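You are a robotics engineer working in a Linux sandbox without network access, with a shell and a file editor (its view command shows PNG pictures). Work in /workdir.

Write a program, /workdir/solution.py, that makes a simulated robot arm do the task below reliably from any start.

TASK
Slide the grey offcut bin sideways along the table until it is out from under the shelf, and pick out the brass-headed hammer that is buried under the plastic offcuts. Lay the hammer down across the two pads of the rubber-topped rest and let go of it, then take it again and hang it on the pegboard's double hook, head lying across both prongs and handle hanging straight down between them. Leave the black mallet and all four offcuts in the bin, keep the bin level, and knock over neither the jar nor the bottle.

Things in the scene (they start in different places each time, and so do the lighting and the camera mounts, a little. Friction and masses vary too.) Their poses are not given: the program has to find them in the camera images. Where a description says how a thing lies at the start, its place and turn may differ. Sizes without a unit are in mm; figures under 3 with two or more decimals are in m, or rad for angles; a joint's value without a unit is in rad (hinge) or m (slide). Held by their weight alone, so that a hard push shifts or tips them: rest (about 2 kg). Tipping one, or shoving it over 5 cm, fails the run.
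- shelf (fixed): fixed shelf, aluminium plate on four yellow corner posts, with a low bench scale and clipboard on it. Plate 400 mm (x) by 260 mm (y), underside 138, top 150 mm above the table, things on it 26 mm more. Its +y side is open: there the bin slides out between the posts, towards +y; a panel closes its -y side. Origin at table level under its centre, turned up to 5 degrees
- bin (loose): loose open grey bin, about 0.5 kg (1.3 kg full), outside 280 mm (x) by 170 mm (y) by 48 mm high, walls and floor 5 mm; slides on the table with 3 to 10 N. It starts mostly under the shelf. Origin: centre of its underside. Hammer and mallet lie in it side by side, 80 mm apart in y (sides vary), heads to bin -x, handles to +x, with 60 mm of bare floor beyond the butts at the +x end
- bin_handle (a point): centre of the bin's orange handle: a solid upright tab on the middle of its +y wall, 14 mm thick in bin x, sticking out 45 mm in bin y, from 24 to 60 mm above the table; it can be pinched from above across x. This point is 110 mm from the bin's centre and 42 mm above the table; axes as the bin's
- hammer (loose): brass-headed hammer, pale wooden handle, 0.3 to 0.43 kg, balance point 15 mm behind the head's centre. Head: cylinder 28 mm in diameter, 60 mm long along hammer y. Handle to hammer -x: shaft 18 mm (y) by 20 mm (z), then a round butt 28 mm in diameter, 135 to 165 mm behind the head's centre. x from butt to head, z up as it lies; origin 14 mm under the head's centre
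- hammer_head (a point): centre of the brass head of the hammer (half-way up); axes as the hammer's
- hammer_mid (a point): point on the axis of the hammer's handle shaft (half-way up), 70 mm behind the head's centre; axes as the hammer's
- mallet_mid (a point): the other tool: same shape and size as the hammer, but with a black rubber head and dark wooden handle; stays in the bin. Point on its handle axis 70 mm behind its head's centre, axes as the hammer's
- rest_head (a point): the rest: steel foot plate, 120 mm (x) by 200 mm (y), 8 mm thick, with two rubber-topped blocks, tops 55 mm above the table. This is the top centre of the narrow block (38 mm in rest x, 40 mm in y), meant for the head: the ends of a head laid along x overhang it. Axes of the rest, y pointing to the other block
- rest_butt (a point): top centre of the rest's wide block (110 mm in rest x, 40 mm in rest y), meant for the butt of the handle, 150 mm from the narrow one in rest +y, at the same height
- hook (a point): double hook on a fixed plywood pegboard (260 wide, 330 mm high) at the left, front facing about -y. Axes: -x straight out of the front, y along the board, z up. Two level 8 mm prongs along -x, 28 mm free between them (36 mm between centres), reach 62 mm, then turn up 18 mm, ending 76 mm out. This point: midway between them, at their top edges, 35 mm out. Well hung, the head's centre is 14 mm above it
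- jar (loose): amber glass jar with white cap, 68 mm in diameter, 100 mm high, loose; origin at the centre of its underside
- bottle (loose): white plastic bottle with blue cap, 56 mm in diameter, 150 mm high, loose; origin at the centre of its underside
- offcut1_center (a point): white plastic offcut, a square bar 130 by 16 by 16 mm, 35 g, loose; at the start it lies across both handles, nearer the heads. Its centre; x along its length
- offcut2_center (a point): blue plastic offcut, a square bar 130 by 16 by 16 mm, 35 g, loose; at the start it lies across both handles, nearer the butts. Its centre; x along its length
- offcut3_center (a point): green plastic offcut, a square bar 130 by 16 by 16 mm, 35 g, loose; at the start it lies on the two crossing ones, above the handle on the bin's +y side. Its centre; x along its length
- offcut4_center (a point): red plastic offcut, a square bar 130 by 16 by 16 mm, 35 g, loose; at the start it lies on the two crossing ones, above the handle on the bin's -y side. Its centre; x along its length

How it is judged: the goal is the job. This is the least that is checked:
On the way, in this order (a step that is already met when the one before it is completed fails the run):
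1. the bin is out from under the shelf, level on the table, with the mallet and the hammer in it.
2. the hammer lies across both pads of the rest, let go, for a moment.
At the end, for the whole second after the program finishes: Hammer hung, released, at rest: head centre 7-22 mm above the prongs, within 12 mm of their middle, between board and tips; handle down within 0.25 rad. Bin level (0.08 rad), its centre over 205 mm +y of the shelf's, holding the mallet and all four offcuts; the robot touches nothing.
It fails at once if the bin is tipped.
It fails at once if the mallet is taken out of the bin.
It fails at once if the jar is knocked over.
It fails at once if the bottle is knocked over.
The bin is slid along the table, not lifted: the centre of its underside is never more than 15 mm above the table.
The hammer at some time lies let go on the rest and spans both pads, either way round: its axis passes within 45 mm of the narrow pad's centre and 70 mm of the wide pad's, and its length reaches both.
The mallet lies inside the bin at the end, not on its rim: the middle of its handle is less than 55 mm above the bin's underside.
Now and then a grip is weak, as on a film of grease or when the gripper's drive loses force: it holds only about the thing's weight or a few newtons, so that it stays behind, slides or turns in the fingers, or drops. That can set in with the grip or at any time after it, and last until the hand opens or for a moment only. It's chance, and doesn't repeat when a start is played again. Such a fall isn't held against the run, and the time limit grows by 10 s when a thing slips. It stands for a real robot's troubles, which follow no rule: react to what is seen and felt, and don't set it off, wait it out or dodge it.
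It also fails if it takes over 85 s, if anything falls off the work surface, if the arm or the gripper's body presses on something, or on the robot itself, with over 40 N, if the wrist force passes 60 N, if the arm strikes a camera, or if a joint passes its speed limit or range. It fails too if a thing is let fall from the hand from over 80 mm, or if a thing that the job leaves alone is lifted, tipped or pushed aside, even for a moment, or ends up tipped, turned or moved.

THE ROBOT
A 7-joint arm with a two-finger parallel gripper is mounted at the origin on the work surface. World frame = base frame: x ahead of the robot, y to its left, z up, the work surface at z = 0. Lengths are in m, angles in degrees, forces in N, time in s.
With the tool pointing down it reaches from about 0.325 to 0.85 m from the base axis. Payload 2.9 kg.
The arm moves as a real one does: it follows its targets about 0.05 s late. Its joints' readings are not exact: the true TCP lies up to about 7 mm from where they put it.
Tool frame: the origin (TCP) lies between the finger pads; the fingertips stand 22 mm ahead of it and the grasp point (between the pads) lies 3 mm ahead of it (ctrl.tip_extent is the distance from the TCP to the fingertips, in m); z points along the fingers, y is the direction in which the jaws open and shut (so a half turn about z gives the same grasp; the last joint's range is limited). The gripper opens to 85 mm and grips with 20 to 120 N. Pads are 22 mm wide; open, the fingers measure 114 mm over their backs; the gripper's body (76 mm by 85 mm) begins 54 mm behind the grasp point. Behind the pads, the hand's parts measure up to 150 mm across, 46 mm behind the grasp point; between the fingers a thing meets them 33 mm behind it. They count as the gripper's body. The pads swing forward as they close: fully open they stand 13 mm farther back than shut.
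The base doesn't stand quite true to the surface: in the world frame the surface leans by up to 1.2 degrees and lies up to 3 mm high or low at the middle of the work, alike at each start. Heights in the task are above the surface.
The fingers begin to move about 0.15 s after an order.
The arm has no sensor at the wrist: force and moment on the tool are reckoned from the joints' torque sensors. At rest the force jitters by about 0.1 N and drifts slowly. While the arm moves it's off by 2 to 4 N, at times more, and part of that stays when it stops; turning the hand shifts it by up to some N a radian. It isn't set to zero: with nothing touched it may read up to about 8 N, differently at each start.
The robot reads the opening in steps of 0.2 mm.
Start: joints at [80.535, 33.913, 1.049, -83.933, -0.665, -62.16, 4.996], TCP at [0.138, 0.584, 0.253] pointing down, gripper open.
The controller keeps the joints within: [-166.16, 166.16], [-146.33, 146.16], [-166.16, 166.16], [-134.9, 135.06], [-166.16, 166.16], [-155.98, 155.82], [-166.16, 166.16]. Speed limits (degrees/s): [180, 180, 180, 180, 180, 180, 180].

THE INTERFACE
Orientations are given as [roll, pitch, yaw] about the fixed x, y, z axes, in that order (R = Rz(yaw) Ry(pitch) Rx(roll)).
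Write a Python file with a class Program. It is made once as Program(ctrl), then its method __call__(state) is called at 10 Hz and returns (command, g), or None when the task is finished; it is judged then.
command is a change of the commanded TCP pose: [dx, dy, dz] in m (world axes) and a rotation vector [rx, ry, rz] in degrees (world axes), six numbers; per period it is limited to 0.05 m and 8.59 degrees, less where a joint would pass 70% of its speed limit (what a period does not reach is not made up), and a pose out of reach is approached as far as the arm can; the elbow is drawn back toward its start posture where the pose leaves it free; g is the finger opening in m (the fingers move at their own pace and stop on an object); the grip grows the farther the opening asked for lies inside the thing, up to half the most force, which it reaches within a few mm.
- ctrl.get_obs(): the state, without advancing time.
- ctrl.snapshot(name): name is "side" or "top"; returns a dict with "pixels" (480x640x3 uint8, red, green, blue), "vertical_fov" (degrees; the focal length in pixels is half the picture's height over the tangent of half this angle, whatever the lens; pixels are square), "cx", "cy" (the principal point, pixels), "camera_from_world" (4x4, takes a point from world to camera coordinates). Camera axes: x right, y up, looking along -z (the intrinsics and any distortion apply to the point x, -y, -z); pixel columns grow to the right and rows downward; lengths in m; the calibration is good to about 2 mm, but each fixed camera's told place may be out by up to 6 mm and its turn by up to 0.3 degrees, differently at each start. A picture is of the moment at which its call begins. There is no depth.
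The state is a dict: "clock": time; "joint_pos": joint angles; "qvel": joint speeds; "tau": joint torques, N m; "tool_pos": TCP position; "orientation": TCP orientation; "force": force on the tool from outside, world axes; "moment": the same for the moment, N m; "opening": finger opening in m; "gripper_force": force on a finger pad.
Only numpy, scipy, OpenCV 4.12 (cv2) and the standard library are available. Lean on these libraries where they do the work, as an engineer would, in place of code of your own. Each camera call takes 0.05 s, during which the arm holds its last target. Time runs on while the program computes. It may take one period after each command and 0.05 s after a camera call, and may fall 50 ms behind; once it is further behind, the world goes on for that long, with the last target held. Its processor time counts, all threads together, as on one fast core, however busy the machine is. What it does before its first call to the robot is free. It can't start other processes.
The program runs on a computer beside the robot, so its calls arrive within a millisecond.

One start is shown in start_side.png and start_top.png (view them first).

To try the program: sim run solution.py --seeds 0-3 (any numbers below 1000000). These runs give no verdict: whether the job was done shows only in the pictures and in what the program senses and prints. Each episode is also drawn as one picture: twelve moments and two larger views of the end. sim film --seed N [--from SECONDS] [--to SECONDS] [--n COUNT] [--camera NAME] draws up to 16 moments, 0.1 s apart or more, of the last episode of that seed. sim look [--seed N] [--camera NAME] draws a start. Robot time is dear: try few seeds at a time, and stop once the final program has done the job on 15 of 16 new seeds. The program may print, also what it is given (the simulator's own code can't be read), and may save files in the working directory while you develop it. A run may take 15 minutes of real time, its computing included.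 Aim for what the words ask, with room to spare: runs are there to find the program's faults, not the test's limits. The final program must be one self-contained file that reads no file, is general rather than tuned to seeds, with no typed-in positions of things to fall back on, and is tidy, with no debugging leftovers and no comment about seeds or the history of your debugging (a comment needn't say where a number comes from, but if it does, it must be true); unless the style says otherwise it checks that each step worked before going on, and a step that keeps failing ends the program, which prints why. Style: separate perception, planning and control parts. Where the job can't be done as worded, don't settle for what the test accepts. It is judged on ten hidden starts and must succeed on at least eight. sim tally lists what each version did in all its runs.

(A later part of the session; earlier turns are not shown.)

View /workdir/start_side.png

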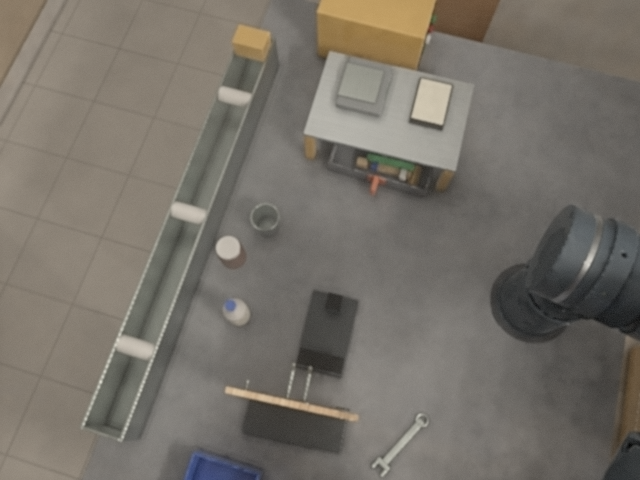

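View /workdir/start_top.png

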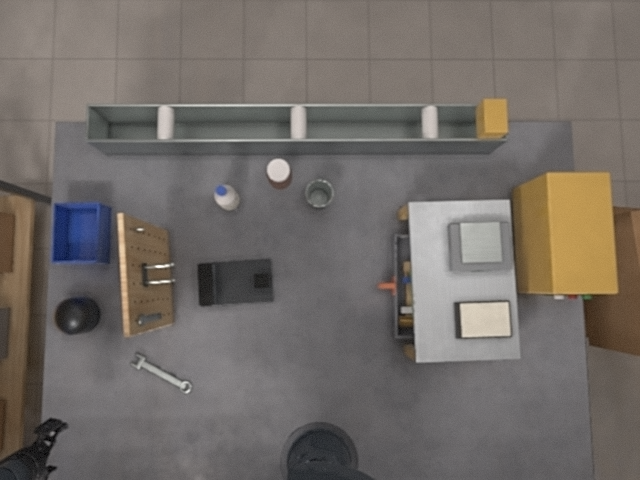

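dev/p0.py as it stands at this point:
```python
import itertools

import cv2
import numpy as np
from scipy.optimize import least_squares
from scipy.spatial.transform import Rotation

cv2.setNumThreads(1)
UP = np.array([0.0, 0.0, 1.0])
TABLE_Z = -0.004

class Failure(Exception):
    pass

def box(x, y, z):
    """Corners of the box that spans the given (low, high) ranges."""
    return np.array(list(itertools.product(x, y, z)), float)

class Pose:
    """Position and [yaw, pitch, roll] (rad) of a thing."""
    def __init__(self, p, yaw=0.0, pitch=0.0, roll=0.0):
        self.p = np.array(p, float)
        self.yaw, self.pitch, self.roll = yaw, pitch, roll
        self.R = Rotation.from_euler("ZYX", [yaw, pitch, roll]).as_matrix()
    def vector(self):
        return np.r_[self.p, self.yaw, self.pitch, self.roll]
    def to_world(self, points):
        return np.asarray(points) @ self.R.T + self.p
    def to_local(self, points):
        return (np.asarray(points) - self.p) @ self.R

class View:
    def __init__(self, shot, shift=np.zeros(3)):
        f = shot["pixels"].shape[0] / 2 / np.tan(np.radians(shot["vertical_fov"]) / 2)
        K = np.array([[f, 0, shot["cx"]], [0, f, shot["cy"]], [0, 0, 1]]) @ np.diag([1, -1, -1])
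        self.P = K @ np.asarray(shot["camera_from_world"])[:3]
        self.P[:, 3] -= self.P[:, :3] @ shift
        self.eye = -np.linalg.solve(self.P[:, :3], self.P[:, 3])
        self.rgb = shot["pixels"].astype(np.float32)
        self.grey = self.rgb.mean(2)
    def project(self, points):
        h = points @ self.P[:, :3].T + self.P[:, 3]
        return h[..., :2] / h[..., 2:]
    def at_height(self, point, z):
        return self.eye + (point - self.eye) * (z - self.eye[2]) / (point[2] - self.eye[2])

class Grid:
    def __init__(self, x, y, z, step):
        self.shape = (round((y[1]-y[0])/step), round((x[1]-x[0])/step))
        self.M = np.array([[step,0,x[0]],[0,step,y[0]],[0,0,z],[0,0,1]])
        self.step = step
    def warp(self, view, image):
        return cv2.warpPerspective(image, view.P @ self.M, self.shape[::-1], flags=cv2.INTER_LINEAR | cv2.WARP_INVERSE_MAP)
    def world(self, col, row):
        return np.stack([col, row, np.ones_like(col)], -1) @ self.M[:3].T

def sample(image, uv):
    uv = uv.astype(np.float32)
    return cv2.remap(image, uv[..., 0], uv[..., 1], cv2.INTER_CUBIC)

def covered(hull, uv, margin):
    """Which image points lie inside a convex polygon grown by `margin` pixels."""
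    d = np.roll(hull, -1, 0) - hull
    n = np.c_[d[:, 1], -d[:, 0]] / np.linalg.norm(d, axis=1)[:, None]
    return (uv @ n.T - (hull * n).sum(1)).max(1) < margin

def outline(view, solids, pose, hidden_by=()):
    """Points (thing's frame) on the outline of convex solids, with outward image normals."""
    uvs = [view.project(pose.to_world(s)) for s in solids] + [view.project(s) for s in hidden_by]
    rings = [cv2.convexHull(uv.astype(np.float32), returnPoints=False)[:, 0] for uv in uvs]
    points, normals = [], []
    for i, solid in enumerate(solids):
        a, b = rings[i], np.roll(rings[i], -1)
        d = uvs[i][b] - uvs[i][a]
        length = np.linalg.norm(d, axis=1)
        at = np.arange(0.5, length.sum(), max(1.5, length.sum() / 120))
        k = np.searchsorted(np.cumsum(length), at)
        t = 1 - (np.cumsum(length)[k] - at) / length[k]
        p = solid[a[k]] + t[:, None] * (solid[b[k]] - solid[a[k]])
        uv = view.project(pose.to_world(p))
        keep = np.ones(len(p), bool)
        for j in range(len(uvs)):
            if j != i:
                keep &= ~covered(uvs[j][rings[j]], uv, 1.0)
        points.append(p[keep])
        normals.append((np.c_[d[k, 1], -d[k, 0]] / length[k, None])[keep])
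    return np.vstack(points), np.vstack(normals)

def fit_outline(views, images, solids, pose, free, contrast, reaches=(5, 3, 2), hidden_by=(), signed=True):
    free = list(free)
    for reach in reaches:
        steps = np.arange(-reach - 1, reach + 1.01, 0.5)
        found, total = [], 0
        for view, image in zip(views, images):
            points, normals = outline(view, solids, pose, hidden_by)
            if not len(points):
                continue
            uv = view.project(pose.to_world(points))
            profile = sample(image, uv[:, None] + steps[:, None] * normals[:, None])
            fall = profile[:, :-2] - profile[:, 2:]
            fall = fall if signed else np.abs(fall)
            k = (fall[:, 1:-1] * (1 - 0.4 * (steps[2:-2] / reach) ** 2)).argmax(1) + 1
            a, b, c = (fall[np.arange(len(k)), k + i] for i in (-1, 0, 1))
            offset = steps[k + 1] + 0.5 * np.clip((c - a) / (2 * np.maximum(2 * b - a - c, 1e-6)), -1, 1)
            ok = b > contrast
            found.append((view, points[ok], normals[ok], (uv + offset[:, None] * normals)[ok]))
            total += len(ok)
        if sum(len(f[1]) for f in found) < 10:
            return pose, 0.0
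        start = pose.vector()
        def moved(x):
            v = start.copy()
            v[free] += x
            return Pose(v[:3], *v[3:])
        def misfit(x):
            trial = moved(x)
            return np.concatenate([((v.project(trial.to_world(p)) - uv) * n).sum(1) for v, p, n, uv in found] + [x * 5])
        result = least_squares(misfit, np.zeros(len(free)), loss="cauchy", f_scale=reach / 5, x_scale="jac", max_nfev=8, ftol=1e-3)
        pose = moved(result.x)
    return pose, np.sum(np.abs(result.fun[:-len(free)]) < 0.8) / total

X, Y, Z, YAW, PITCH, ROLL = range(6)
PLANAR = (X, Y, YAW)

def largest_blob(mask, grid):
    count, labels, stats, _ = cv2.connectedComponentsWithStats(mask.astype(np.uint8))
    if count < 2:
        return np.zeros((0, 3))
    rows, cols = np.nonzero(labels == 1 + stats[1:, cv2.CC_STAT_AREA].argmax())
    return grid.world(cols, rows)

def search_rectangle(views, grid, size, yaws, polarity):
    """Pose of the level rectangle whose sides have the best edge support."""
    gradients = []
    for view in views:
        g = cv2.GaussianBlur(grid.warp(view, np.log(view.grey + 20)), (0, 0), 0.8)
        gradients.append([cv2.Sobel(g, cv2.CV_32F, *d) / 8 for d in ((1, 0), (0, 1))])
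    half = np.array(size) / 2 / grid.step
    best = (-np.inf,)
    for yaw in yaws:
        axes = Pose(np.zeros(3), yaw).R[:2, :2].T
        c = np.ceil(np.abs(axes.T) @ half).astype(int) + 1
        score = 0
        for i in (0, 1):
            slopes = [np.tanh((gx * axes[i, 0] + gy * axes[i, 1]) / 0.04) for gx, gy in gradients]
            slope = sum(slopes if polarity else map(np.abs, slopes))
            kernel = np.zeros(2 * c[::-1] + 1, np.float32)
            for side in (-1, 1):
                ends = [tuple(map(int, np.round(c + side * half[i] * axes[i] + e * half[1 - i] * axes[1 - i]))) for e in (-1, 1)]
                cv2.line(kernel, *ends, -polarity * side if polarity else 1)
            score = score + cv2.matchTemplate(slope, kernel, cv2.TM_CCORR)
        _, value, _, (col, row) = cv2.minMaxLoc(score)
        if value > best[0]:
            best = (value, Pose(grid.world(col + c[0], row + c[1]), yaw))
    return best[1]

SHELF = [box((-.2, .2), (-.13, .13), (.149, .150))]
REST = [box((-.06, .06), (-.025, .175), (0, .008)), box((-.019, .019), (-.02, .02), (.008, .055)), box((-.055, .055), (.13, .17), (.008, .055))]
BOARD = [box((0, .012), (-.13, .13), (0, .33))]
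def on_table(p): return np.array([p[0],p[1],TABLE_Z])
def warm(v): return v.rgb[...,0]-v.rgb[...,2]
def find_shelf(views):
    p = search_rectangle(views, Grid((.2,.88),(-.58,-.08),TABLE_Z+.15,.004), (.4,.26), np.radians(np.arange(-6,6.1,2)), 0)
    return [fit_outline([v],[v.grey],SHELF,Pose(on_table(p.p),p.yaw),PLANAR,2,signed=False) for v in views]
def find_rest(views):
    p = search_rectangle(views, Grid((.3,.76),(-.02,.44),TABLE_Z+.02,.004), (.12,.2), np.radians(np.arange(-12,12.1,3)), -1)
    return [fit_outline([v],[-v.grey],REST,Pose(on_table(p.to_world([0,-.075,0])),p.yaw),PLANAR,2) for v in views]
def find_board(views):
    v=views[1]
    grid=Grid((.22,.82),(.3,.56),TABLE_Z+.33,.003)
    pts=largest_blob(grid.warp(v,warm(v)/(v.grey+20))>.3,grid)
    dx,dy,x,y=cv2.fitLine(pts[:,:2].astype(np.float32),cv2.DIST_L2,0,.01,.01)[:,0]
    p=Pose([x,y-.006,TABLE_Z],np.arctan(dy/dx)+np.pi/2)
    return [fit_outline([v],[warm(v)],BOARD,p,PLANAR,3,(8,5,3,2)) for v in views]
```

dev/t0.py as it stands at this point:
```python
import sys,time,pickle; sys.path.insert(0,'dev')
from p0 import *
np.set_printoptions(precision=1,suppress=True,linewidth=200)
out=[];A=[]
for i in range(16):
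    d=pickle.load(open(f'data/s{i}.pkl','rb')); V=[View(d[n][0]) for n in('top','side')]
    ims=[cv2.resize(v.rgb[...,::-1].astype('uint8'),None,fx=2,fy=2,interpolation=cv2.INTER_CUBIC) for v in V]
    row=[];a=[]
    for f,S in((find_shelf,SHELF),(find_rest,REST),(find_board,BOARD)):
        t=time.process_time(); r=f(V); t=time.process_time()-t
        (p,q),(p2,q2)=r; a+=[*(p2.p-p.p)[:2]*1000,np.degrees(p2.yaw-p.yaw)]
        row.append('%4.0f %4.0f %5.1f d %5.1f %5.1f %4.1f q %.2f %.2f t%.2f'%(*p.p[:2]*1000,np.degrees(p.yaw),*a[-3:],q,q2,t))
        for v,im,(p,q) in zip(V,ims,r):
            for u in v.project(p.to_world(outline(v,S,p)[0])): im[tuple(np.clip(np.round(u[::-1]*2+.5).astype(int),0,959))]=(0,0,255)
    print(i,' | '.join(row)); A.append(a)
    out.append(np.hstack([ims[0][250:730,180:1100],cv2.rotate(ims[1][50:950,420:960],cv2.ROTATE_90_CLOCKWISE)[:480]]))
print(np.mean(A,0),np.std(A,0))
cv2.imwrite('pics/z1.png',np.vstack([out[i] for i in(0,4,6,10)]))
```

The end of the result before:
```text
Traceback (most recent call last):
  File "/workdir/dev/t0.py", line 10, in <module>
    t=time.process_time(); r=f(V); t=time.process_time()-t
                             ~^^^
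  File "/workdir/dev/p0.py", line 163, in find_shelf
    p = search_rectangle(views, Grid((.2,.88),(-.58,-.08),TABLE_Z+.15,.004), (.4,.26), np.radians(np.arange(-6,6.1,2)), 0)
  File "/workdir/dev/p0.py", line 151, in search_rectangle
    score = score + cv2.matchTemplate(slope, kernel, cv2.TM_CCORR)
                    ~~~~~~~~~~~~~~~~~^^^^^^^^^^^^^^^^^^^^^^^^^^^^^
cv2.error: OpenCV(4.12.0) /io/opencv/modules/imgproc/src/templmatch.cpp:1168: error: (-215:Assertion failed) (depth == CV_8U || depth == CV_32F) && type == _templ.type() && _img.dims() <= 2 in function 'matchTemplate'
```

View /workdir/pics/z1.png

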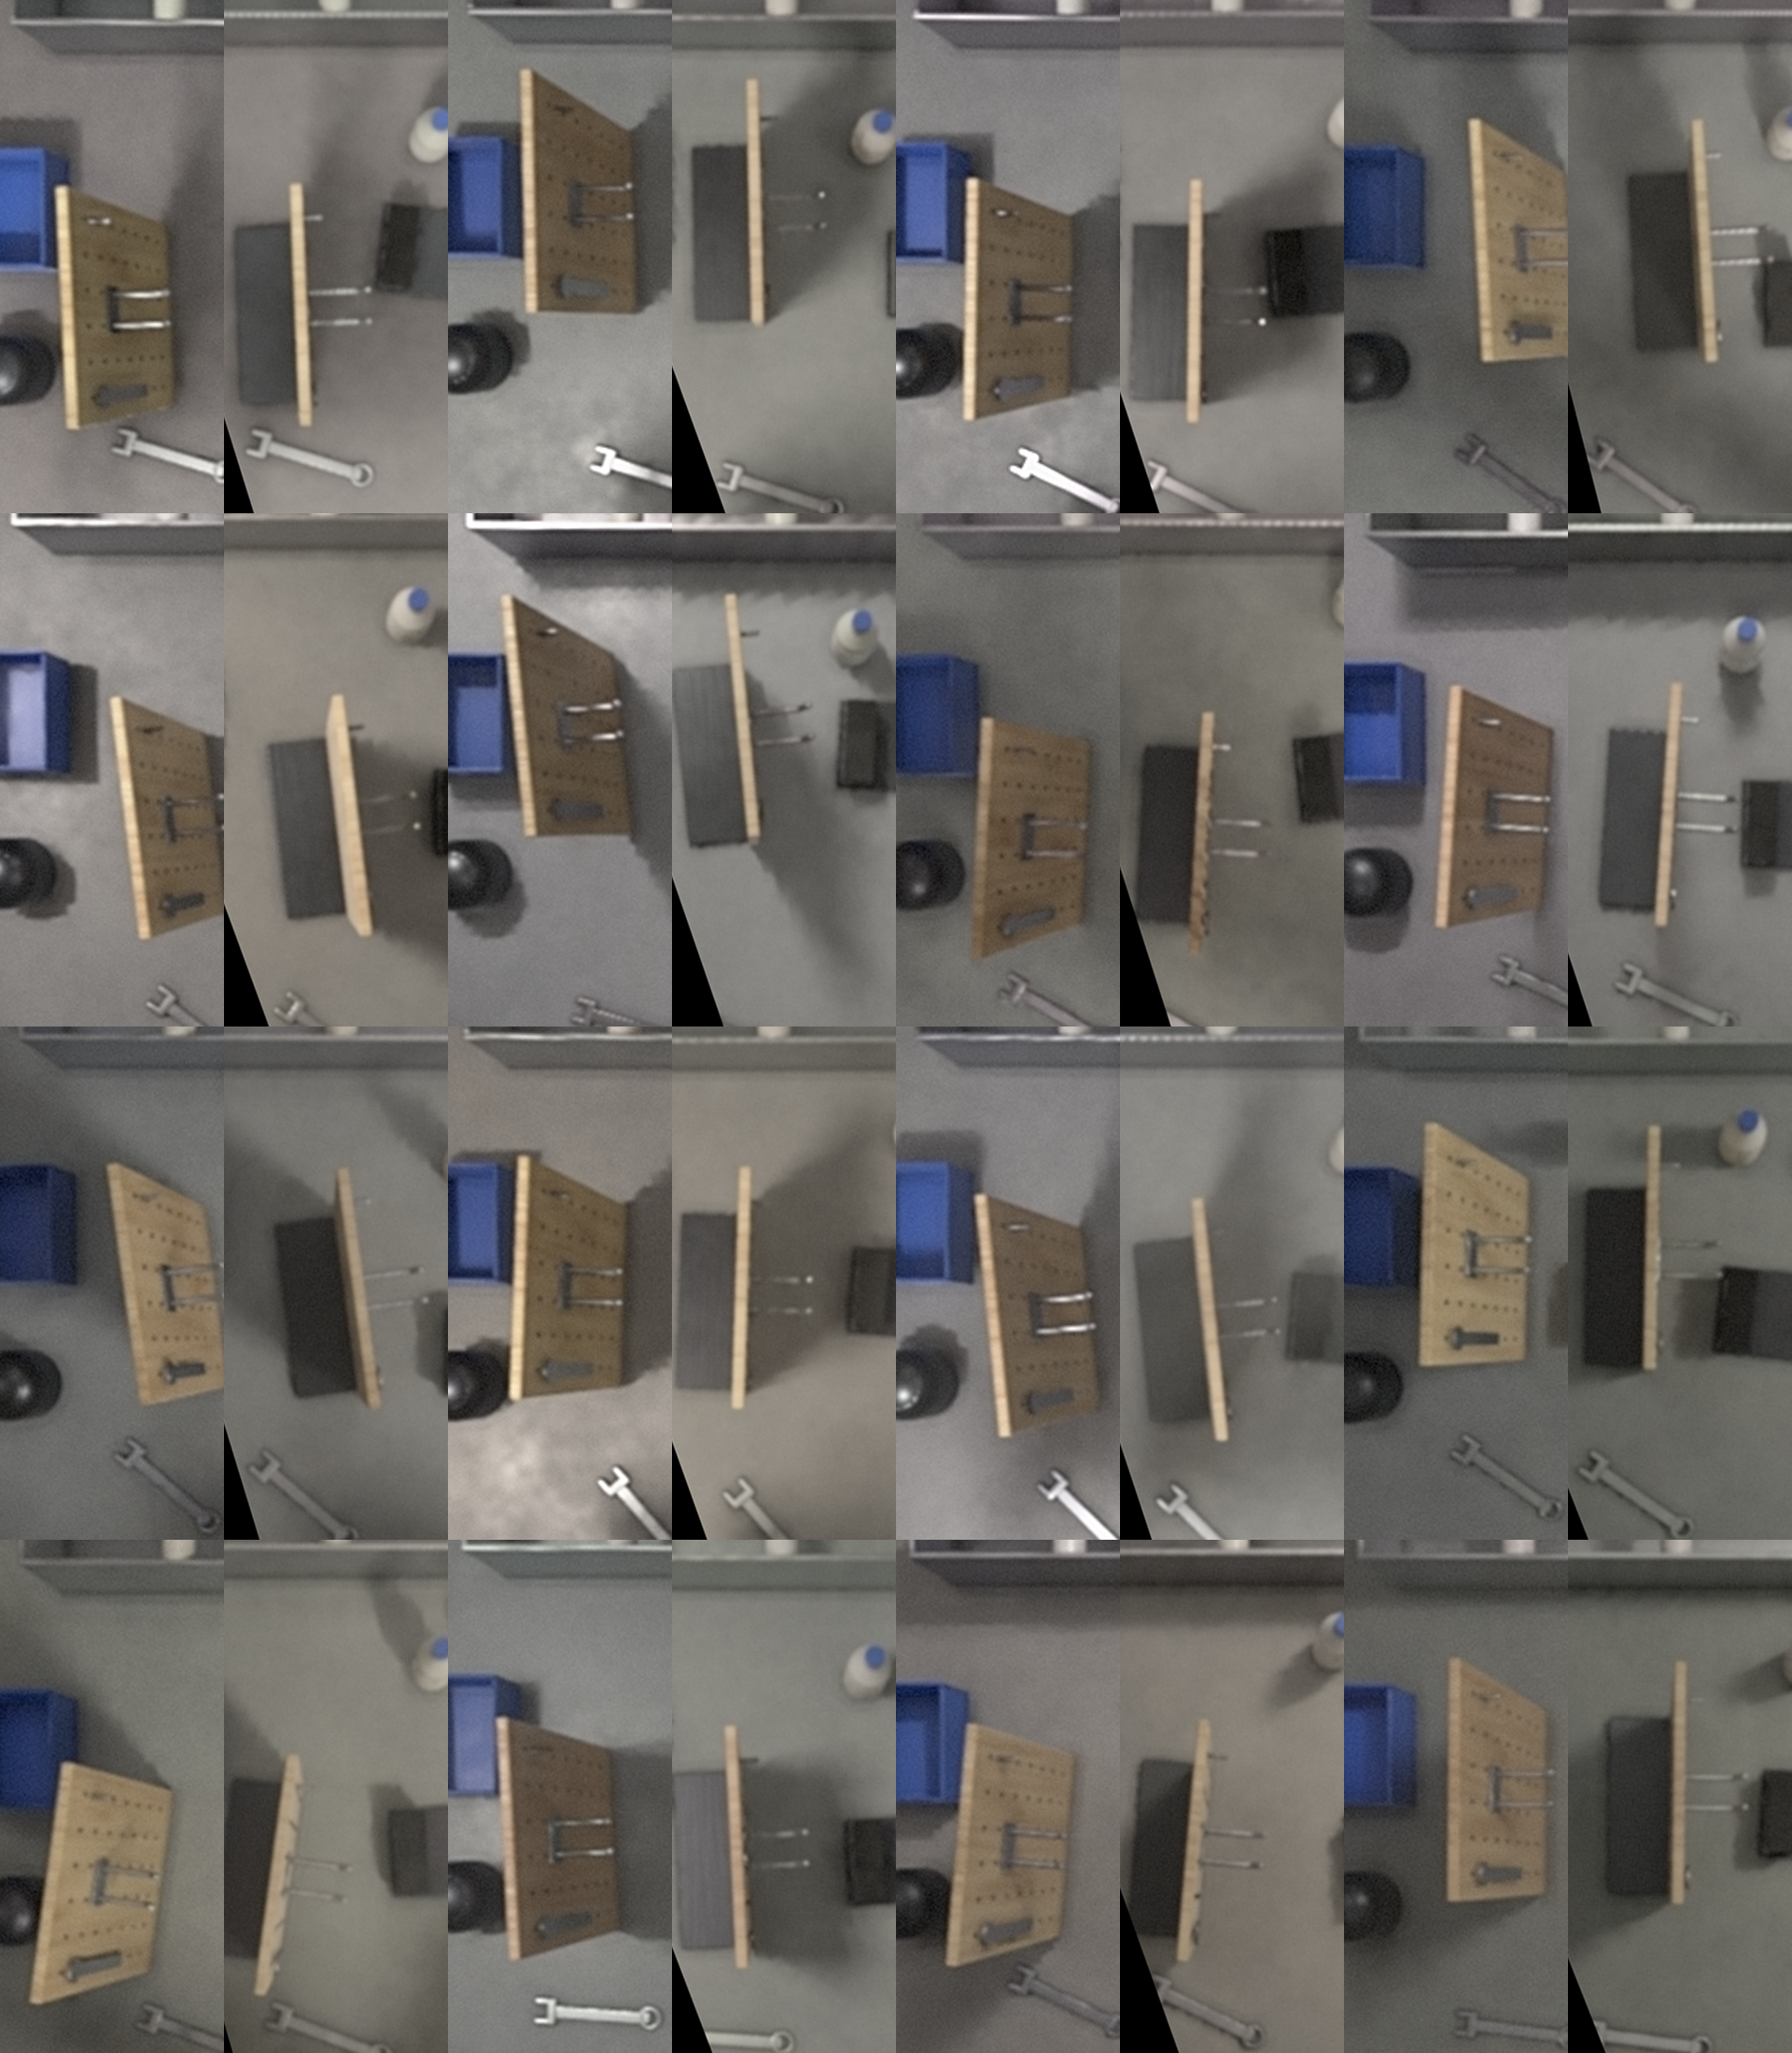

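```bash
cd /workdir; sed -i 's/cv2.matchTemplate(slope, kernel/cv2.matchTemplate(np.float32(slope), kernel/' dev/p0.py; OMP_NUM_THREADS=1 python3 dev/t0.py
```

```text
Traceback (most recent call last):
  File "/workdir/dev/t0.py", line 10, in <module>
    t=time.process_time(); r=f(V); t=time.process_time()-t
                             ~^^^
  File "/workdir/dev/p0.py", line 172, in find_board
    dx,dy,x,y=cv2.fitLine(pts[:,:2].astype(np.float32),cv2.DIST_L2,0,.01,.01)[:,0]
              ~~~~~~~~~~~^^^^^^^^^^^^^^^^^^^^^^^^^^^^^^^^^^^^^^^^^^^^^^^^^^^^
cv2.error: OpenCV(4.12.0) /io/opencv/modules/imgproc/src/linefit.cpp:50: error: (-215:Assertion failed) count > 0 in function 'fitLine2D_wods'
```

```bash
cd /workdir; cat > dev/t1.py <<'E'
import sys,time,pickle; sys.path.insert(0,'dev')
from p0 import *
for i in range(16):
    d=pickle.load(open(f'data/s{i}.pkl','rb')); V=[View(d[n][0]) for n in('top','side')]
    grid=Grid((.22,.82),(.3,.56),TABLE_Z+.33,.003)
    print(i,[np.percentile(grid.warp(v,warm(v)/(v.grey+20)),[50,90,99.5]).round(2) for v in V],[np.median(v.rgb[200:400,250:400].reshape(-1,3),0) for v in V])
E
python3 dev/t1.py; sed -i 's|pts=largest_blob(grid.warp(v,warm(v)/(v.grey+20))>.3,grid)|w=grid.warp(v,warm(v)/(v.grey+20)); pts=largest_blob(w>(np.median(w)+np.percentile(w,99.5))/2,grid)|' dev/p0.py;  OMP_NUM_THREADS=1 python3 dev/t0.py
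```

View /workdir/pics/z1.png

```text
0 [array([0.05, 0.31, 0.4 ]), array([0.06, 0.08, 0.27])] [array([109., 105., 102.], dtype=float32), array([112., 108., 103.], dtype=float32)]
1 [array([0.03, 0.29, 0.38]), array([0.05, 0.07, 0.26])] [array([118., 118., 114.], dtype=float32), array([133., 132., 125.], dtype=float32)]
2 [array([0.02, 0.27, 0.35]), array([0.05, 0.08, 0.26])] [array([127., 125., 125.], dtype=float32), array([131., 127., 123.], dtype=float32)]
3 [array([0.02, 0.24, 0.36]), array([0.05, 0.07, 0.27])] [array([120., 119., 116.], dtype=float32), array([123., 121., 115.], dtype=float32)]
4 [array([0.04, 0.26, 0.38]), array([0.09, 0.12, 0.3 ])] [array([120., 117., 114.], dtype=float32), array([125., 119., 112.], dtype=float32)]
5 [array([0.02, 0.25, 0.36]), array([0.04, 0.06, 0.24])] [array([130., 128., 128.], dtype=float32), array([134., 132., 129.], dtype=float32)]
6 [array([0.04, 0.33, 0.39]), array([0.08, 0.1 , 0.32])] [array([118., 116., 112.], dtype=float32), array([122., 118., 110.], dtype=float32)]
7 [array([0.02, 0.26, 0.37]), array([0.04, 0.05, 0.25])] [array([129., 124., 126.], dtype=float32), array([128., 126., 123.], dtype=float32)]
8 [array([0.02, 0.28, 0.37]), array([0.05, 0.07, 0.29])] [array([126., 127., 124.], dtype=float32), array([128., 125., 119.], dtype=float32)]
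9 [array([0.09, 0.34, 0.43]), array([0.1 , 0.13, 0.29])] [array([126., 120., 114.], dtype=float32), array([134., 128., 119.], dtype=float32)]
10 [array([0.02, 0.25, 0.34]), array([0.05, 0.07, 0.25])] [array([113., 110., 109.], dtype=float32), array([116., 114., 109.], dtype=float32)]
11 [array([0.02, 0.3 , 0.35]), array([0.05, 0.08, 0.27])] [array([107., 108., 106.], dtype=float32), array([109., 109., 102.], dtype=float32)]
12 [array([0.07, 0.32, 0.37]), array([0.08, 0.11, 0.27])] [array([133., 132., 124.], dtype=float32), array([135., 133., 122.], dtype=float32)]
13 [array([0.01, 0.26, 0.33]), array([0.05, 0.08, 0.29])] [array([115., 116., 114.], dtype=float32), array([124., 124., 117.], dtype=float32)]
14 [array([0.06, 0.28, 0.33]), array([0.1 , 0.12, 0.28])] [array([123., 118., 114.], dtype=float32), array([130., 124., 115.], dtype=float32)]
15 [array([0.05, 0.28, 0.34]), array([0.06, 0.08, 0.27])] [array([107., 107., 101.], dtype=float32), array([112., 112., 103.], dtype=float32)]
0  569 -261   3.8 d   2.0 -10.8  0.0 q 0.75 0.86 t0.06 |  548  170  -6.5 d   2.0 -10.2  0.7 q 0.82 0.59 t0.04 |  472  444  92.9 d   2.7 -10.9 -0.5 q 0.72 0.92 t0.03
1  489 -346  -4.9 d  -7.6   3.5  0.1 q 0.96 0.94 t0.05 |  541   78  -0.5 d -10.2   0.8  0.3 q 0.86 0.96 t0.03 |  597  429  91.6 d -10.9  -2.2 -0.5 q 0.76 0.88 t0.03
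2  518 -290  -2.4 d   1.8   1.2  0.2 q 0.77 0.91 t0.04 |  548  167   4.0 d   1.0   1.4  0.2 q 0.85 0.81 t0.03 |  480  435  89.1 d  -1.7   0.4  0.1 q 0.73 0.88 t0.03
3  531 -292  -4.1 d   5.1   3.0  0.4 q 0.78 0.74 t0.05 |  484  108  -0.2 d   4.2   2.3  0.7 q 0.82 0.80 t0.03 |  544  368  93.2 d  -1.3  -0.3  0.5 q 0.84 0.67 t0.03
4  551 -347  -3.9 d   4.3   8.6 -0.1 q 0.97 0.97 t0.05 |  494   76  -0.0 d   3.8   6.4  0.5 q 0.83 0.80 t0.03 |  475  375  97.1 d   2.2   1.8  0.1 q 0.83 0.74 t0.02
5  465 -380   0.7 d  -0.9   2.0 -0.3 q 0.89 0.86 t0.05 |  587  139  -3.1 d   0.2   0.9  0.3 q 0.75 0.87 t0.03 |  585  440  96.6 d   1.2  -0.9 -1.0 q 0.83 0.92 t0.03
6  482 -365  -1.1 d   2.8   6.5 -0.4 q 0.98 0.81 t0.05 |  555  129   7.7 d   3.9   4.8 -1.1 q 0.90 0.86 t0.03 |  452  424  87.4 d   5.5   5.1 -0.7 q 0.75 0.76 t0.03
7  595 -309  -2.5 d   2.2   4.6  0.0 q 0.97 0.94 t0.05 |  479  133  -1.8 d   2.5   5.5  0.4 q 0.74 0.80 t0.03 |  486  403  86.4 d   1.6   4.6 -0.3 q 0.72 0.95 t0.03
8  511 -362   2.3 d  -3.1  -4.8  0.2 q 0.98 0.95 t0.05 |  459   78  -0.6 d  -4.3  -5.4 -0.1 q 0.94 0.91 t0.03 |  526  377  98.0 d  -5.8  -7.3 -0.4 q 0.89 0.72 t0.03
9  523 -300   2.2 d  -4.5   9.4  0.3 q 0.96 0.75 t0.05 |  536  121  -5.2 d  -8.9   6.8  0.3 q 0.87 0.92 t0.03 |  532  439  88.0 d -12.6   2.7  0.1 q 0.78 0.80 t0.03
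10  569 -345  -3.4 d  -1.2  10.2  0.2 q 0.85 0.88 t0.05 |  494  130  -5.6 d  -3.4   9.2  0.8 q 0.78 0.74 t0.03 |  492  412  96.1 d  -4.6   6.2 -0.1 q 0.80 0.92 t0.03
11  559 -313  -3.3 d   3.1  -0.6  0.6 q 0.94 0.76 t0.05 |  507  167  -6.6 d  -2.1  -0.3  0.3 q 0.88 0.87 t0.03 |  568  426  89.0 d  -3.0  -1.3 -0.3 q 0.70 0.88 t0.03
12  475 -380  -4.3 d  11.3   0.0  0.1 q 0.86 0.77 t0.05 |  472  147   3.1 d  11.6   0.6  0.2 q 0.80 0.75 t0.03 |  433  460  82.3 d   9.1  -0.9 -0.0 q 0.89 0.69 t0.03
13  552 -377  -2.5 d  -9.9  -1.2  0.0 q 0.99 0.95 t0.05 |  487  135   3.0 d -10.7  -0.9  0.3 q 0.76 0.85 t0.03 |  481  451  93.2 d  -9.9  -4.1 -0.2 q 0.72 0.65 t0.03
14  517 -276   3.4 d   4.4  -5.0 -0.1 q 0.88 0.82 t0.05 |  478   70   3.4 d   4.8  -6.7  0.4 q 0.87 0.74 t0.03 |  474  445  85.0 d   4.6  -7.4 -0.0 q 0.78 0.63 t0.03
15  526 -291  -4.1 d  -5.2   1.9 -0.3 q 0.95 0.97 t0.05 |  527  109  -2.8 d  -3.5  -0.7 -0.4 q 0.70 0.67 t0.03 |  543  398  89.5 d  -3.1  -2.7  0.1 q 0.80 0.90 t0.03
[ 0.3  1.8  0.1 -0.5  0.9  0.2 -1.6 -1.1 -0.2] [5.2 5.5 0.2 5.9 5.  0.4 5.9 4.6 0.4]
```

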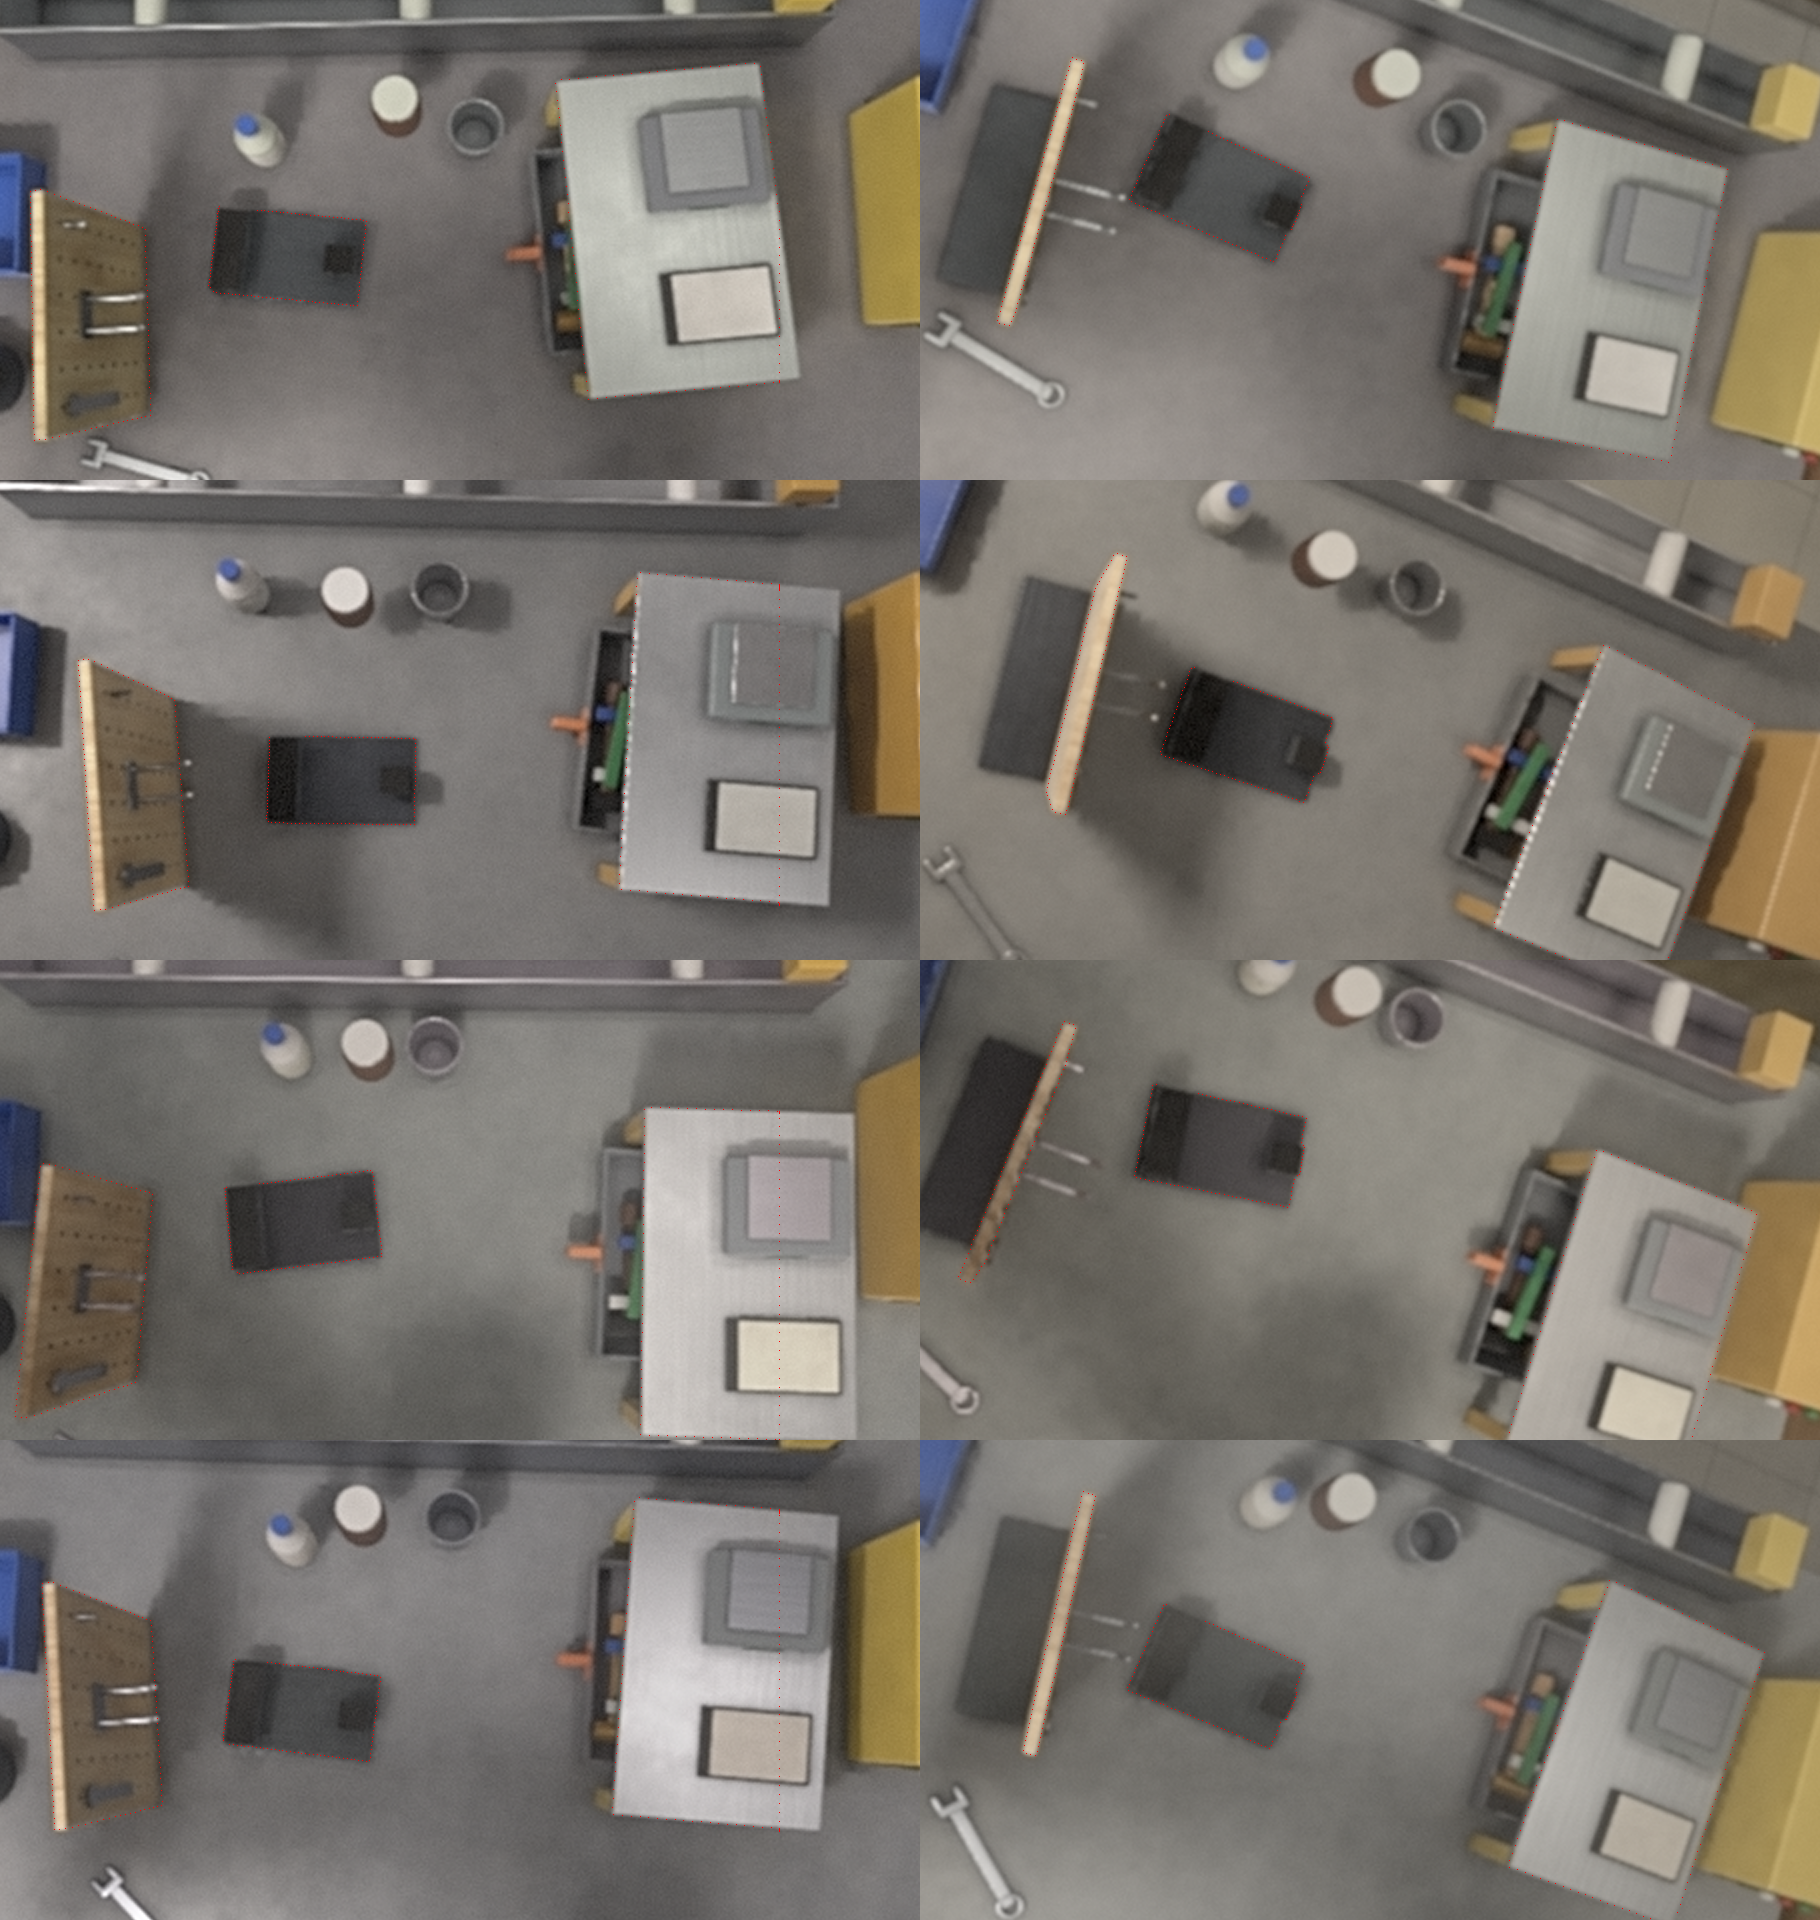

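```bash
cd /workdir; cat > dev/t2.py <<'E'
import sys,time,pickle; sys.path.insert(0,'dev')
from p0 import *
F=[];S=[];T=[]
def rect(v,p,o,a,b,W,H):
    u,w=np.meshgrid(np.arange(W),np.arange(H)); pts=np.array(o)+u[...,None]*np.array(a)+w[...,None]*np.array(b)
    return sample(v.rgb,v.project(p.to_world(pts)))[...,::-1]
for i in range(16):
    d=pickle.load(open(f'data/s{i}.pkl','rb')); V=[View(d[n][0]) for n in('top','side')]
    (p,_),(p2,_)=find_board(V)
    F.append(rect(V[0],p,(0,.15,.35),(0,-.001,0),(0,0,-.001),300,370))
    S.append(rect(V[1],p2,(.03,.075,.25),(0,-.00025,0),(-.00025,0,0),600,520))
    T.append(rect(V[0],p,(.03,.075,.25),(0,-.00025,0),(-.00025,0,0),600,520))
a=np.vstack([np.hstack(F[i:i+6]) for i in(0,6)])
b=np.hstack([cv2.resize(np.mean(F,0),None,fx=2,fy=2)[:520],np.mean(S,0),np.mean(T,0)])
cv2.imwrite('pics/z1.png',np.vstack([a,b]).clip(0,255).astype('uint8'))
m=np.mean(F,0)[:,140:160].mean((1,2)); print([(350-i,int(m[i])) for i in range(70,150,3)])
for f in F: m=f[:,142:158].mean((1,2)); print(350-70-np.argmin(cv2.GaussianBlur(m[70:160],(0,0),5)),end=' ')
print()
for s in (S,T):
    m=np.mean(s,0)[200:320].mean((0,2)); print([(75-i/4,int(m[i])) for i in range(200,400,4)])
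m=np.mean(S,0)[:,30:100].mean((1,2)); print([(30-i/4,int(m[i])) for i in range(40,160,4)])
E
python3 dev/t2.py
```

View /workdir/pics/z1.png

```text
[(280, 98), (277, 98), (274, 98), (271, 98), (268, 98), (265, 99), (262, 99), (259, 99), (256, 99), (253, 99), (250, 99), (247, 98), (244, 95), (241, 91), (238, 87), (235, 83), (232, 80), (229, 78), (226, 75), (223, 72), (220, 69), (217, 67), (214, 66), (211, 65), (208, 66), (205, 68), (202, 73)]
214 210 212 214 213 229 213 231 215 211 226 211 212 211 211 212 
[(25.0, 95), (24.0, 97), (23.0, 101), (22.0, 106), (21.0, 111), (20.0, 115), (19.0, 118), (18.0, 117), (17.0, 113), (16.0, 107), (15.0, 102), (14.0, 98), (13.0, 96), (12.0, 96), (11.0, 96), (10.0, 97), (9.0, 97), (8.0, 97), (7.0, 98), (6.0, 98), (5.0, 98), (4.0, 98), (3.0, 98), (2.0, 98), (1.0, 98), (0.0, 98), (-1.0, 98), (-2.0, 98), (-3.0, 98), (-4.0, 98), (-5.0, 98), (-6.0, 97), (-7.0, 97), (-8.0, 96), (-9.0, 96), (-10.0, 96), (-11.0, 97), (-12.0, 100), (-13.0, 105), (-14.0, 111), (-15.0, 116), (-16.0, 120), (-17.0, 120), (-18.0, 117), (-19.0, 112), (-20.0, 106), (-21.0, 102), (-22.0, 99), (-23.0, 99), (-24.0, 99)]
[(25.0, 87), (24.0, 89), (23.0, 94), (22.0, 100), (21.0, 105), (20.0, 107), (19.0, 107), (18.0, 103), (17.0, 98), (16.0, 94), (15.0, 90), (14.0, 89), (13.0, 89), (12.0, 90), (11.0, 91), (10.0, 91), (9.0, 91), (8.0, 92), (7.0, 92), (6.0, 92), (5.0, 92), (4.0, 92), (3.0, 92), (2.0, 91), (1.0, 91), (0.0, 92), (-1.0, 92), (-2.0, 92), (-3.0, 92), (-4.0, 92), (-5.0, 92), (-6.0, 91), (-7.0, 90), (-8.0, 89), (-9.0, 88), (-10.0, 89), (-11.0, 91), (-12.0, 95), (-13.0, 99), (-14.0, 104), (-15.0, 107), (-16.0, 107), (-17.0, 104), (-18.0, 100), (-19.0, 95), (-20.0, 92), (-21.0, 90), (-22.0, 90), (-23.0, 90), (-24.0, 91)]
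[(20.0, 64), (19.0, 65), (18.0, 66), (17.0, 70), (16.0, 75), (15.0, 86), (14.0, 100), (13.0, 116), (12.0, 132), (11.0, 145), (10.0, 153), (9.0, 158), (8.0, 161), (7.0, 161), (6.0, 162), (5.0, 162), (4.0, 161), (3.0, 160), (2.0, 156), (1.0, 149), (0.0, 139), (-1.0, 126), (-2.0, 112), (-3.0, 100), (-4.0, 92), (-5.0, 89), (-6.0, 87), (-7.0, 87), (-8.0, 88), (-9.0, 89)]
```

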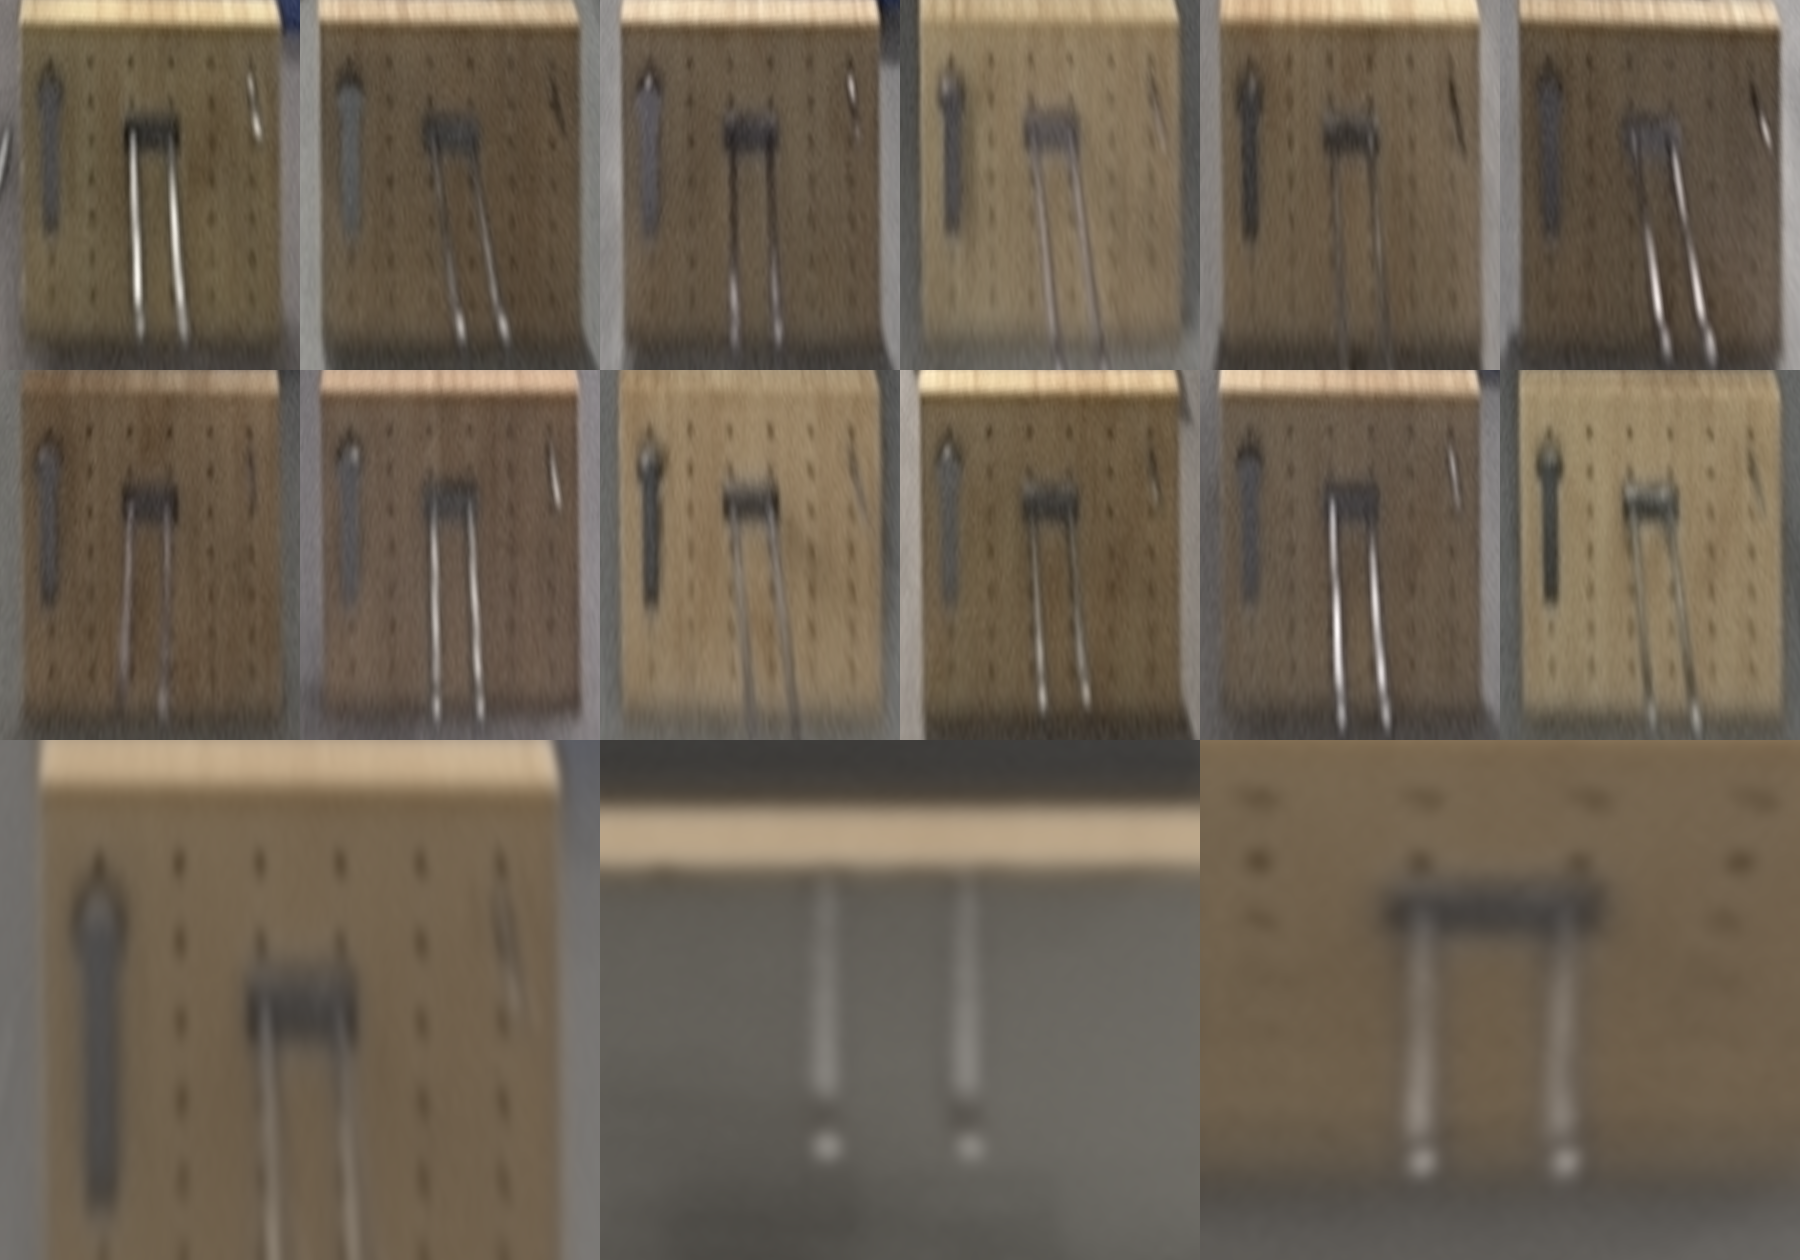

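```bash
cd /workdir; cat > dev/t3.py <<'E'
import sys,time,pickle; sys.path.insert(0,'dev')
from p0 import *
np.set_printoptions(precision=3,suppress=True,linewidth=200)
def rings(view,z,r):
    grid=Grid((.55,.88),(-.2,.36),TABLE_Z+z,.0025)
    g=cv2.GaussianBlur(grid.warp(view,np.log(view.grey+20)),(0,0),.8)
    gx,gy=(cv2.Sobel(g,cv2.CV_32F,*d)/8 for d in((1,0),(0,1)))
    m2=gx*gx+gy*gy+.02**2
    c2,s2=(gx*gx-gy*gy)/m2,2*gx*gy/m2
    n=int(r/grid.step)+4; v,u=np.mgrid[-n:n+1,-n:n+1]; a=np.arctan2(v,u); w=np.exp(-((np.hypot(u,v)*grid.step-r)/.004)**2); w/=w.sum()
    return grid,cv2.filter2D(c2,-1,w*np.cos(2*a))+cv2.filter2D(s2,-1,w*np.sin(2*a))
ims=[]
for i in range(16):
    d=pickle.load(open(f'data/s{i}.pkl','rb')); V=[View(d[n][0]) for n in('top','side')]
    (p,_),(p2,_)=find_rest(V); h=(p2.p-p.p)/2; V=[View(d['top'][0],h),View(d['side'][0],-h)]
    o=[]
    for z,r in((.07,.035),(.08,.035),(.09,.035),(.1,.035),(.08,.032),(.08,.038)):
        R=[rings(v,z,r) for v in V]; s=(R[0][1]+R[1][1])/2; pk=[]
        for k in range(4):
            _,val,_,c=cv2.minMaxLoc(s); pk.append((val,*R[0][0].world(*map(np.array,c))[:2])); cv2.circle(s,c,20,-1,-1)
        o.append(min(pk[:2],key=lambda q:q[2])[0])
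        if z==.09: P=np.array(pk)
    print(i,np.array(o),P.ravel())
E
python3 dev/t3.py
```

```text
0 [0.712 0.69  0.675 0.639 0.782 0.593] [ 0.689  0.755  0.083  0.675  0.72  -0.023  0.451  0.703  0.268  0.264  0.653 -0.125]
1 [0.723 0.709 0.683 0.648 0.813 0.501] [ 0.706  0.76   0.095  0.683  0.665 -0.03   0.549  0.713  0.273  0.33   0.55   0.215]
2 [0.698 0.694 0.695 0.668 0.805 0.553] [ 0.75   0.775  0.062  0.695  0.725 -0.03   0.394  0.728  0.235  0.349  0.788 -0.003]
3 [0.731 0.715 0.689 0.638 0.819 0.578] [ 0.689  0.74   0.01   0.685  0.768  0.165  0.371  0.7    0.25   0.271  0.573 -0.093]
4 [0.733 0.726 0.728 0.732 0.805 0.673] [ 0.728  0.748  0.025  0.725  0.743  0.148  0.317  0.73  -0.035  0.315  0.555 -0.2  ]
5 [0.711 0.707 0.667 0.63  0.844 0.542] [ 0.667  0.745  0.012  0.663  0.733  0.125  0.313  0.673  0.062  0.298  0.698 -0.038]
6 [0.701 0.699 0.684 0.651 0.765 0.59 ] [0.694 0.778 0.117 0.684 0.78  0.03  0.416 0.77  0.232 0.256 0.552 0.282]
7 [0.793 0.798 0.796 0.768 0.85  0.714] [ 0.808  0.783  0.102  0.796  0.755  0.008  0.384  0.698  0.085  0.322  0.677 -0.005]
8 [0.739 0.741 0.72  0.684 0.812 0.653] [0.72  0.763 0.003 0.684 0.748 0.11  0.368 0.703 0.222 0.214 0.825 0.042]
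9 [0.687 0.686 0.661 0.618 0.79  0.53 ] [ 0.739  0.788  0.095  0.661  0.738  0.008  0.38   0.753  0.21   0.322  0.618 -0.153]
10 [0.689 0.701 0.684 0.649 0.811 0.513] [ 0.703  0.765  0.133  0.684  0.76   0.008  0.409  0.72   0.227  0.282  0.568 -0.15 ]
11 [0.754 0.762 0.744 0.721 0.843 0.643] [0.744 0.753 0.01  0.696 0.728 0.11  0.334 0.738 0.305 0.333 0.708 0.193]
12 [0.718 0.719 0.699 0.664 0.815 0.58 ] [ 0.699  0.745 -0.008  0.646  0.715  0.167  0.341  0.71   0.263  0.238  0.785  0.225]
13 [0.705 0.711 0.709 0.689 0.736 0.635] [0.709 0.775 0.03  0.65  0.728 0.155 0.293 0.713 0.282 0.244 0.785 0.117]
14 [0.792 0.802 0.788 0.762 0.875 0.71 ] [ 0.788  0.738  0.022  0.655  0.738  0.155  0.356  0.688  0.07   0.344  0.615 -0.123]
15 [0.819 0.816 0.806 0.789 0.794 0.785] [0.806 0.753 0.02  0.697 0.768 0.128 0.379 0.55  0.26  0.345 0.72  0.08 ]
```

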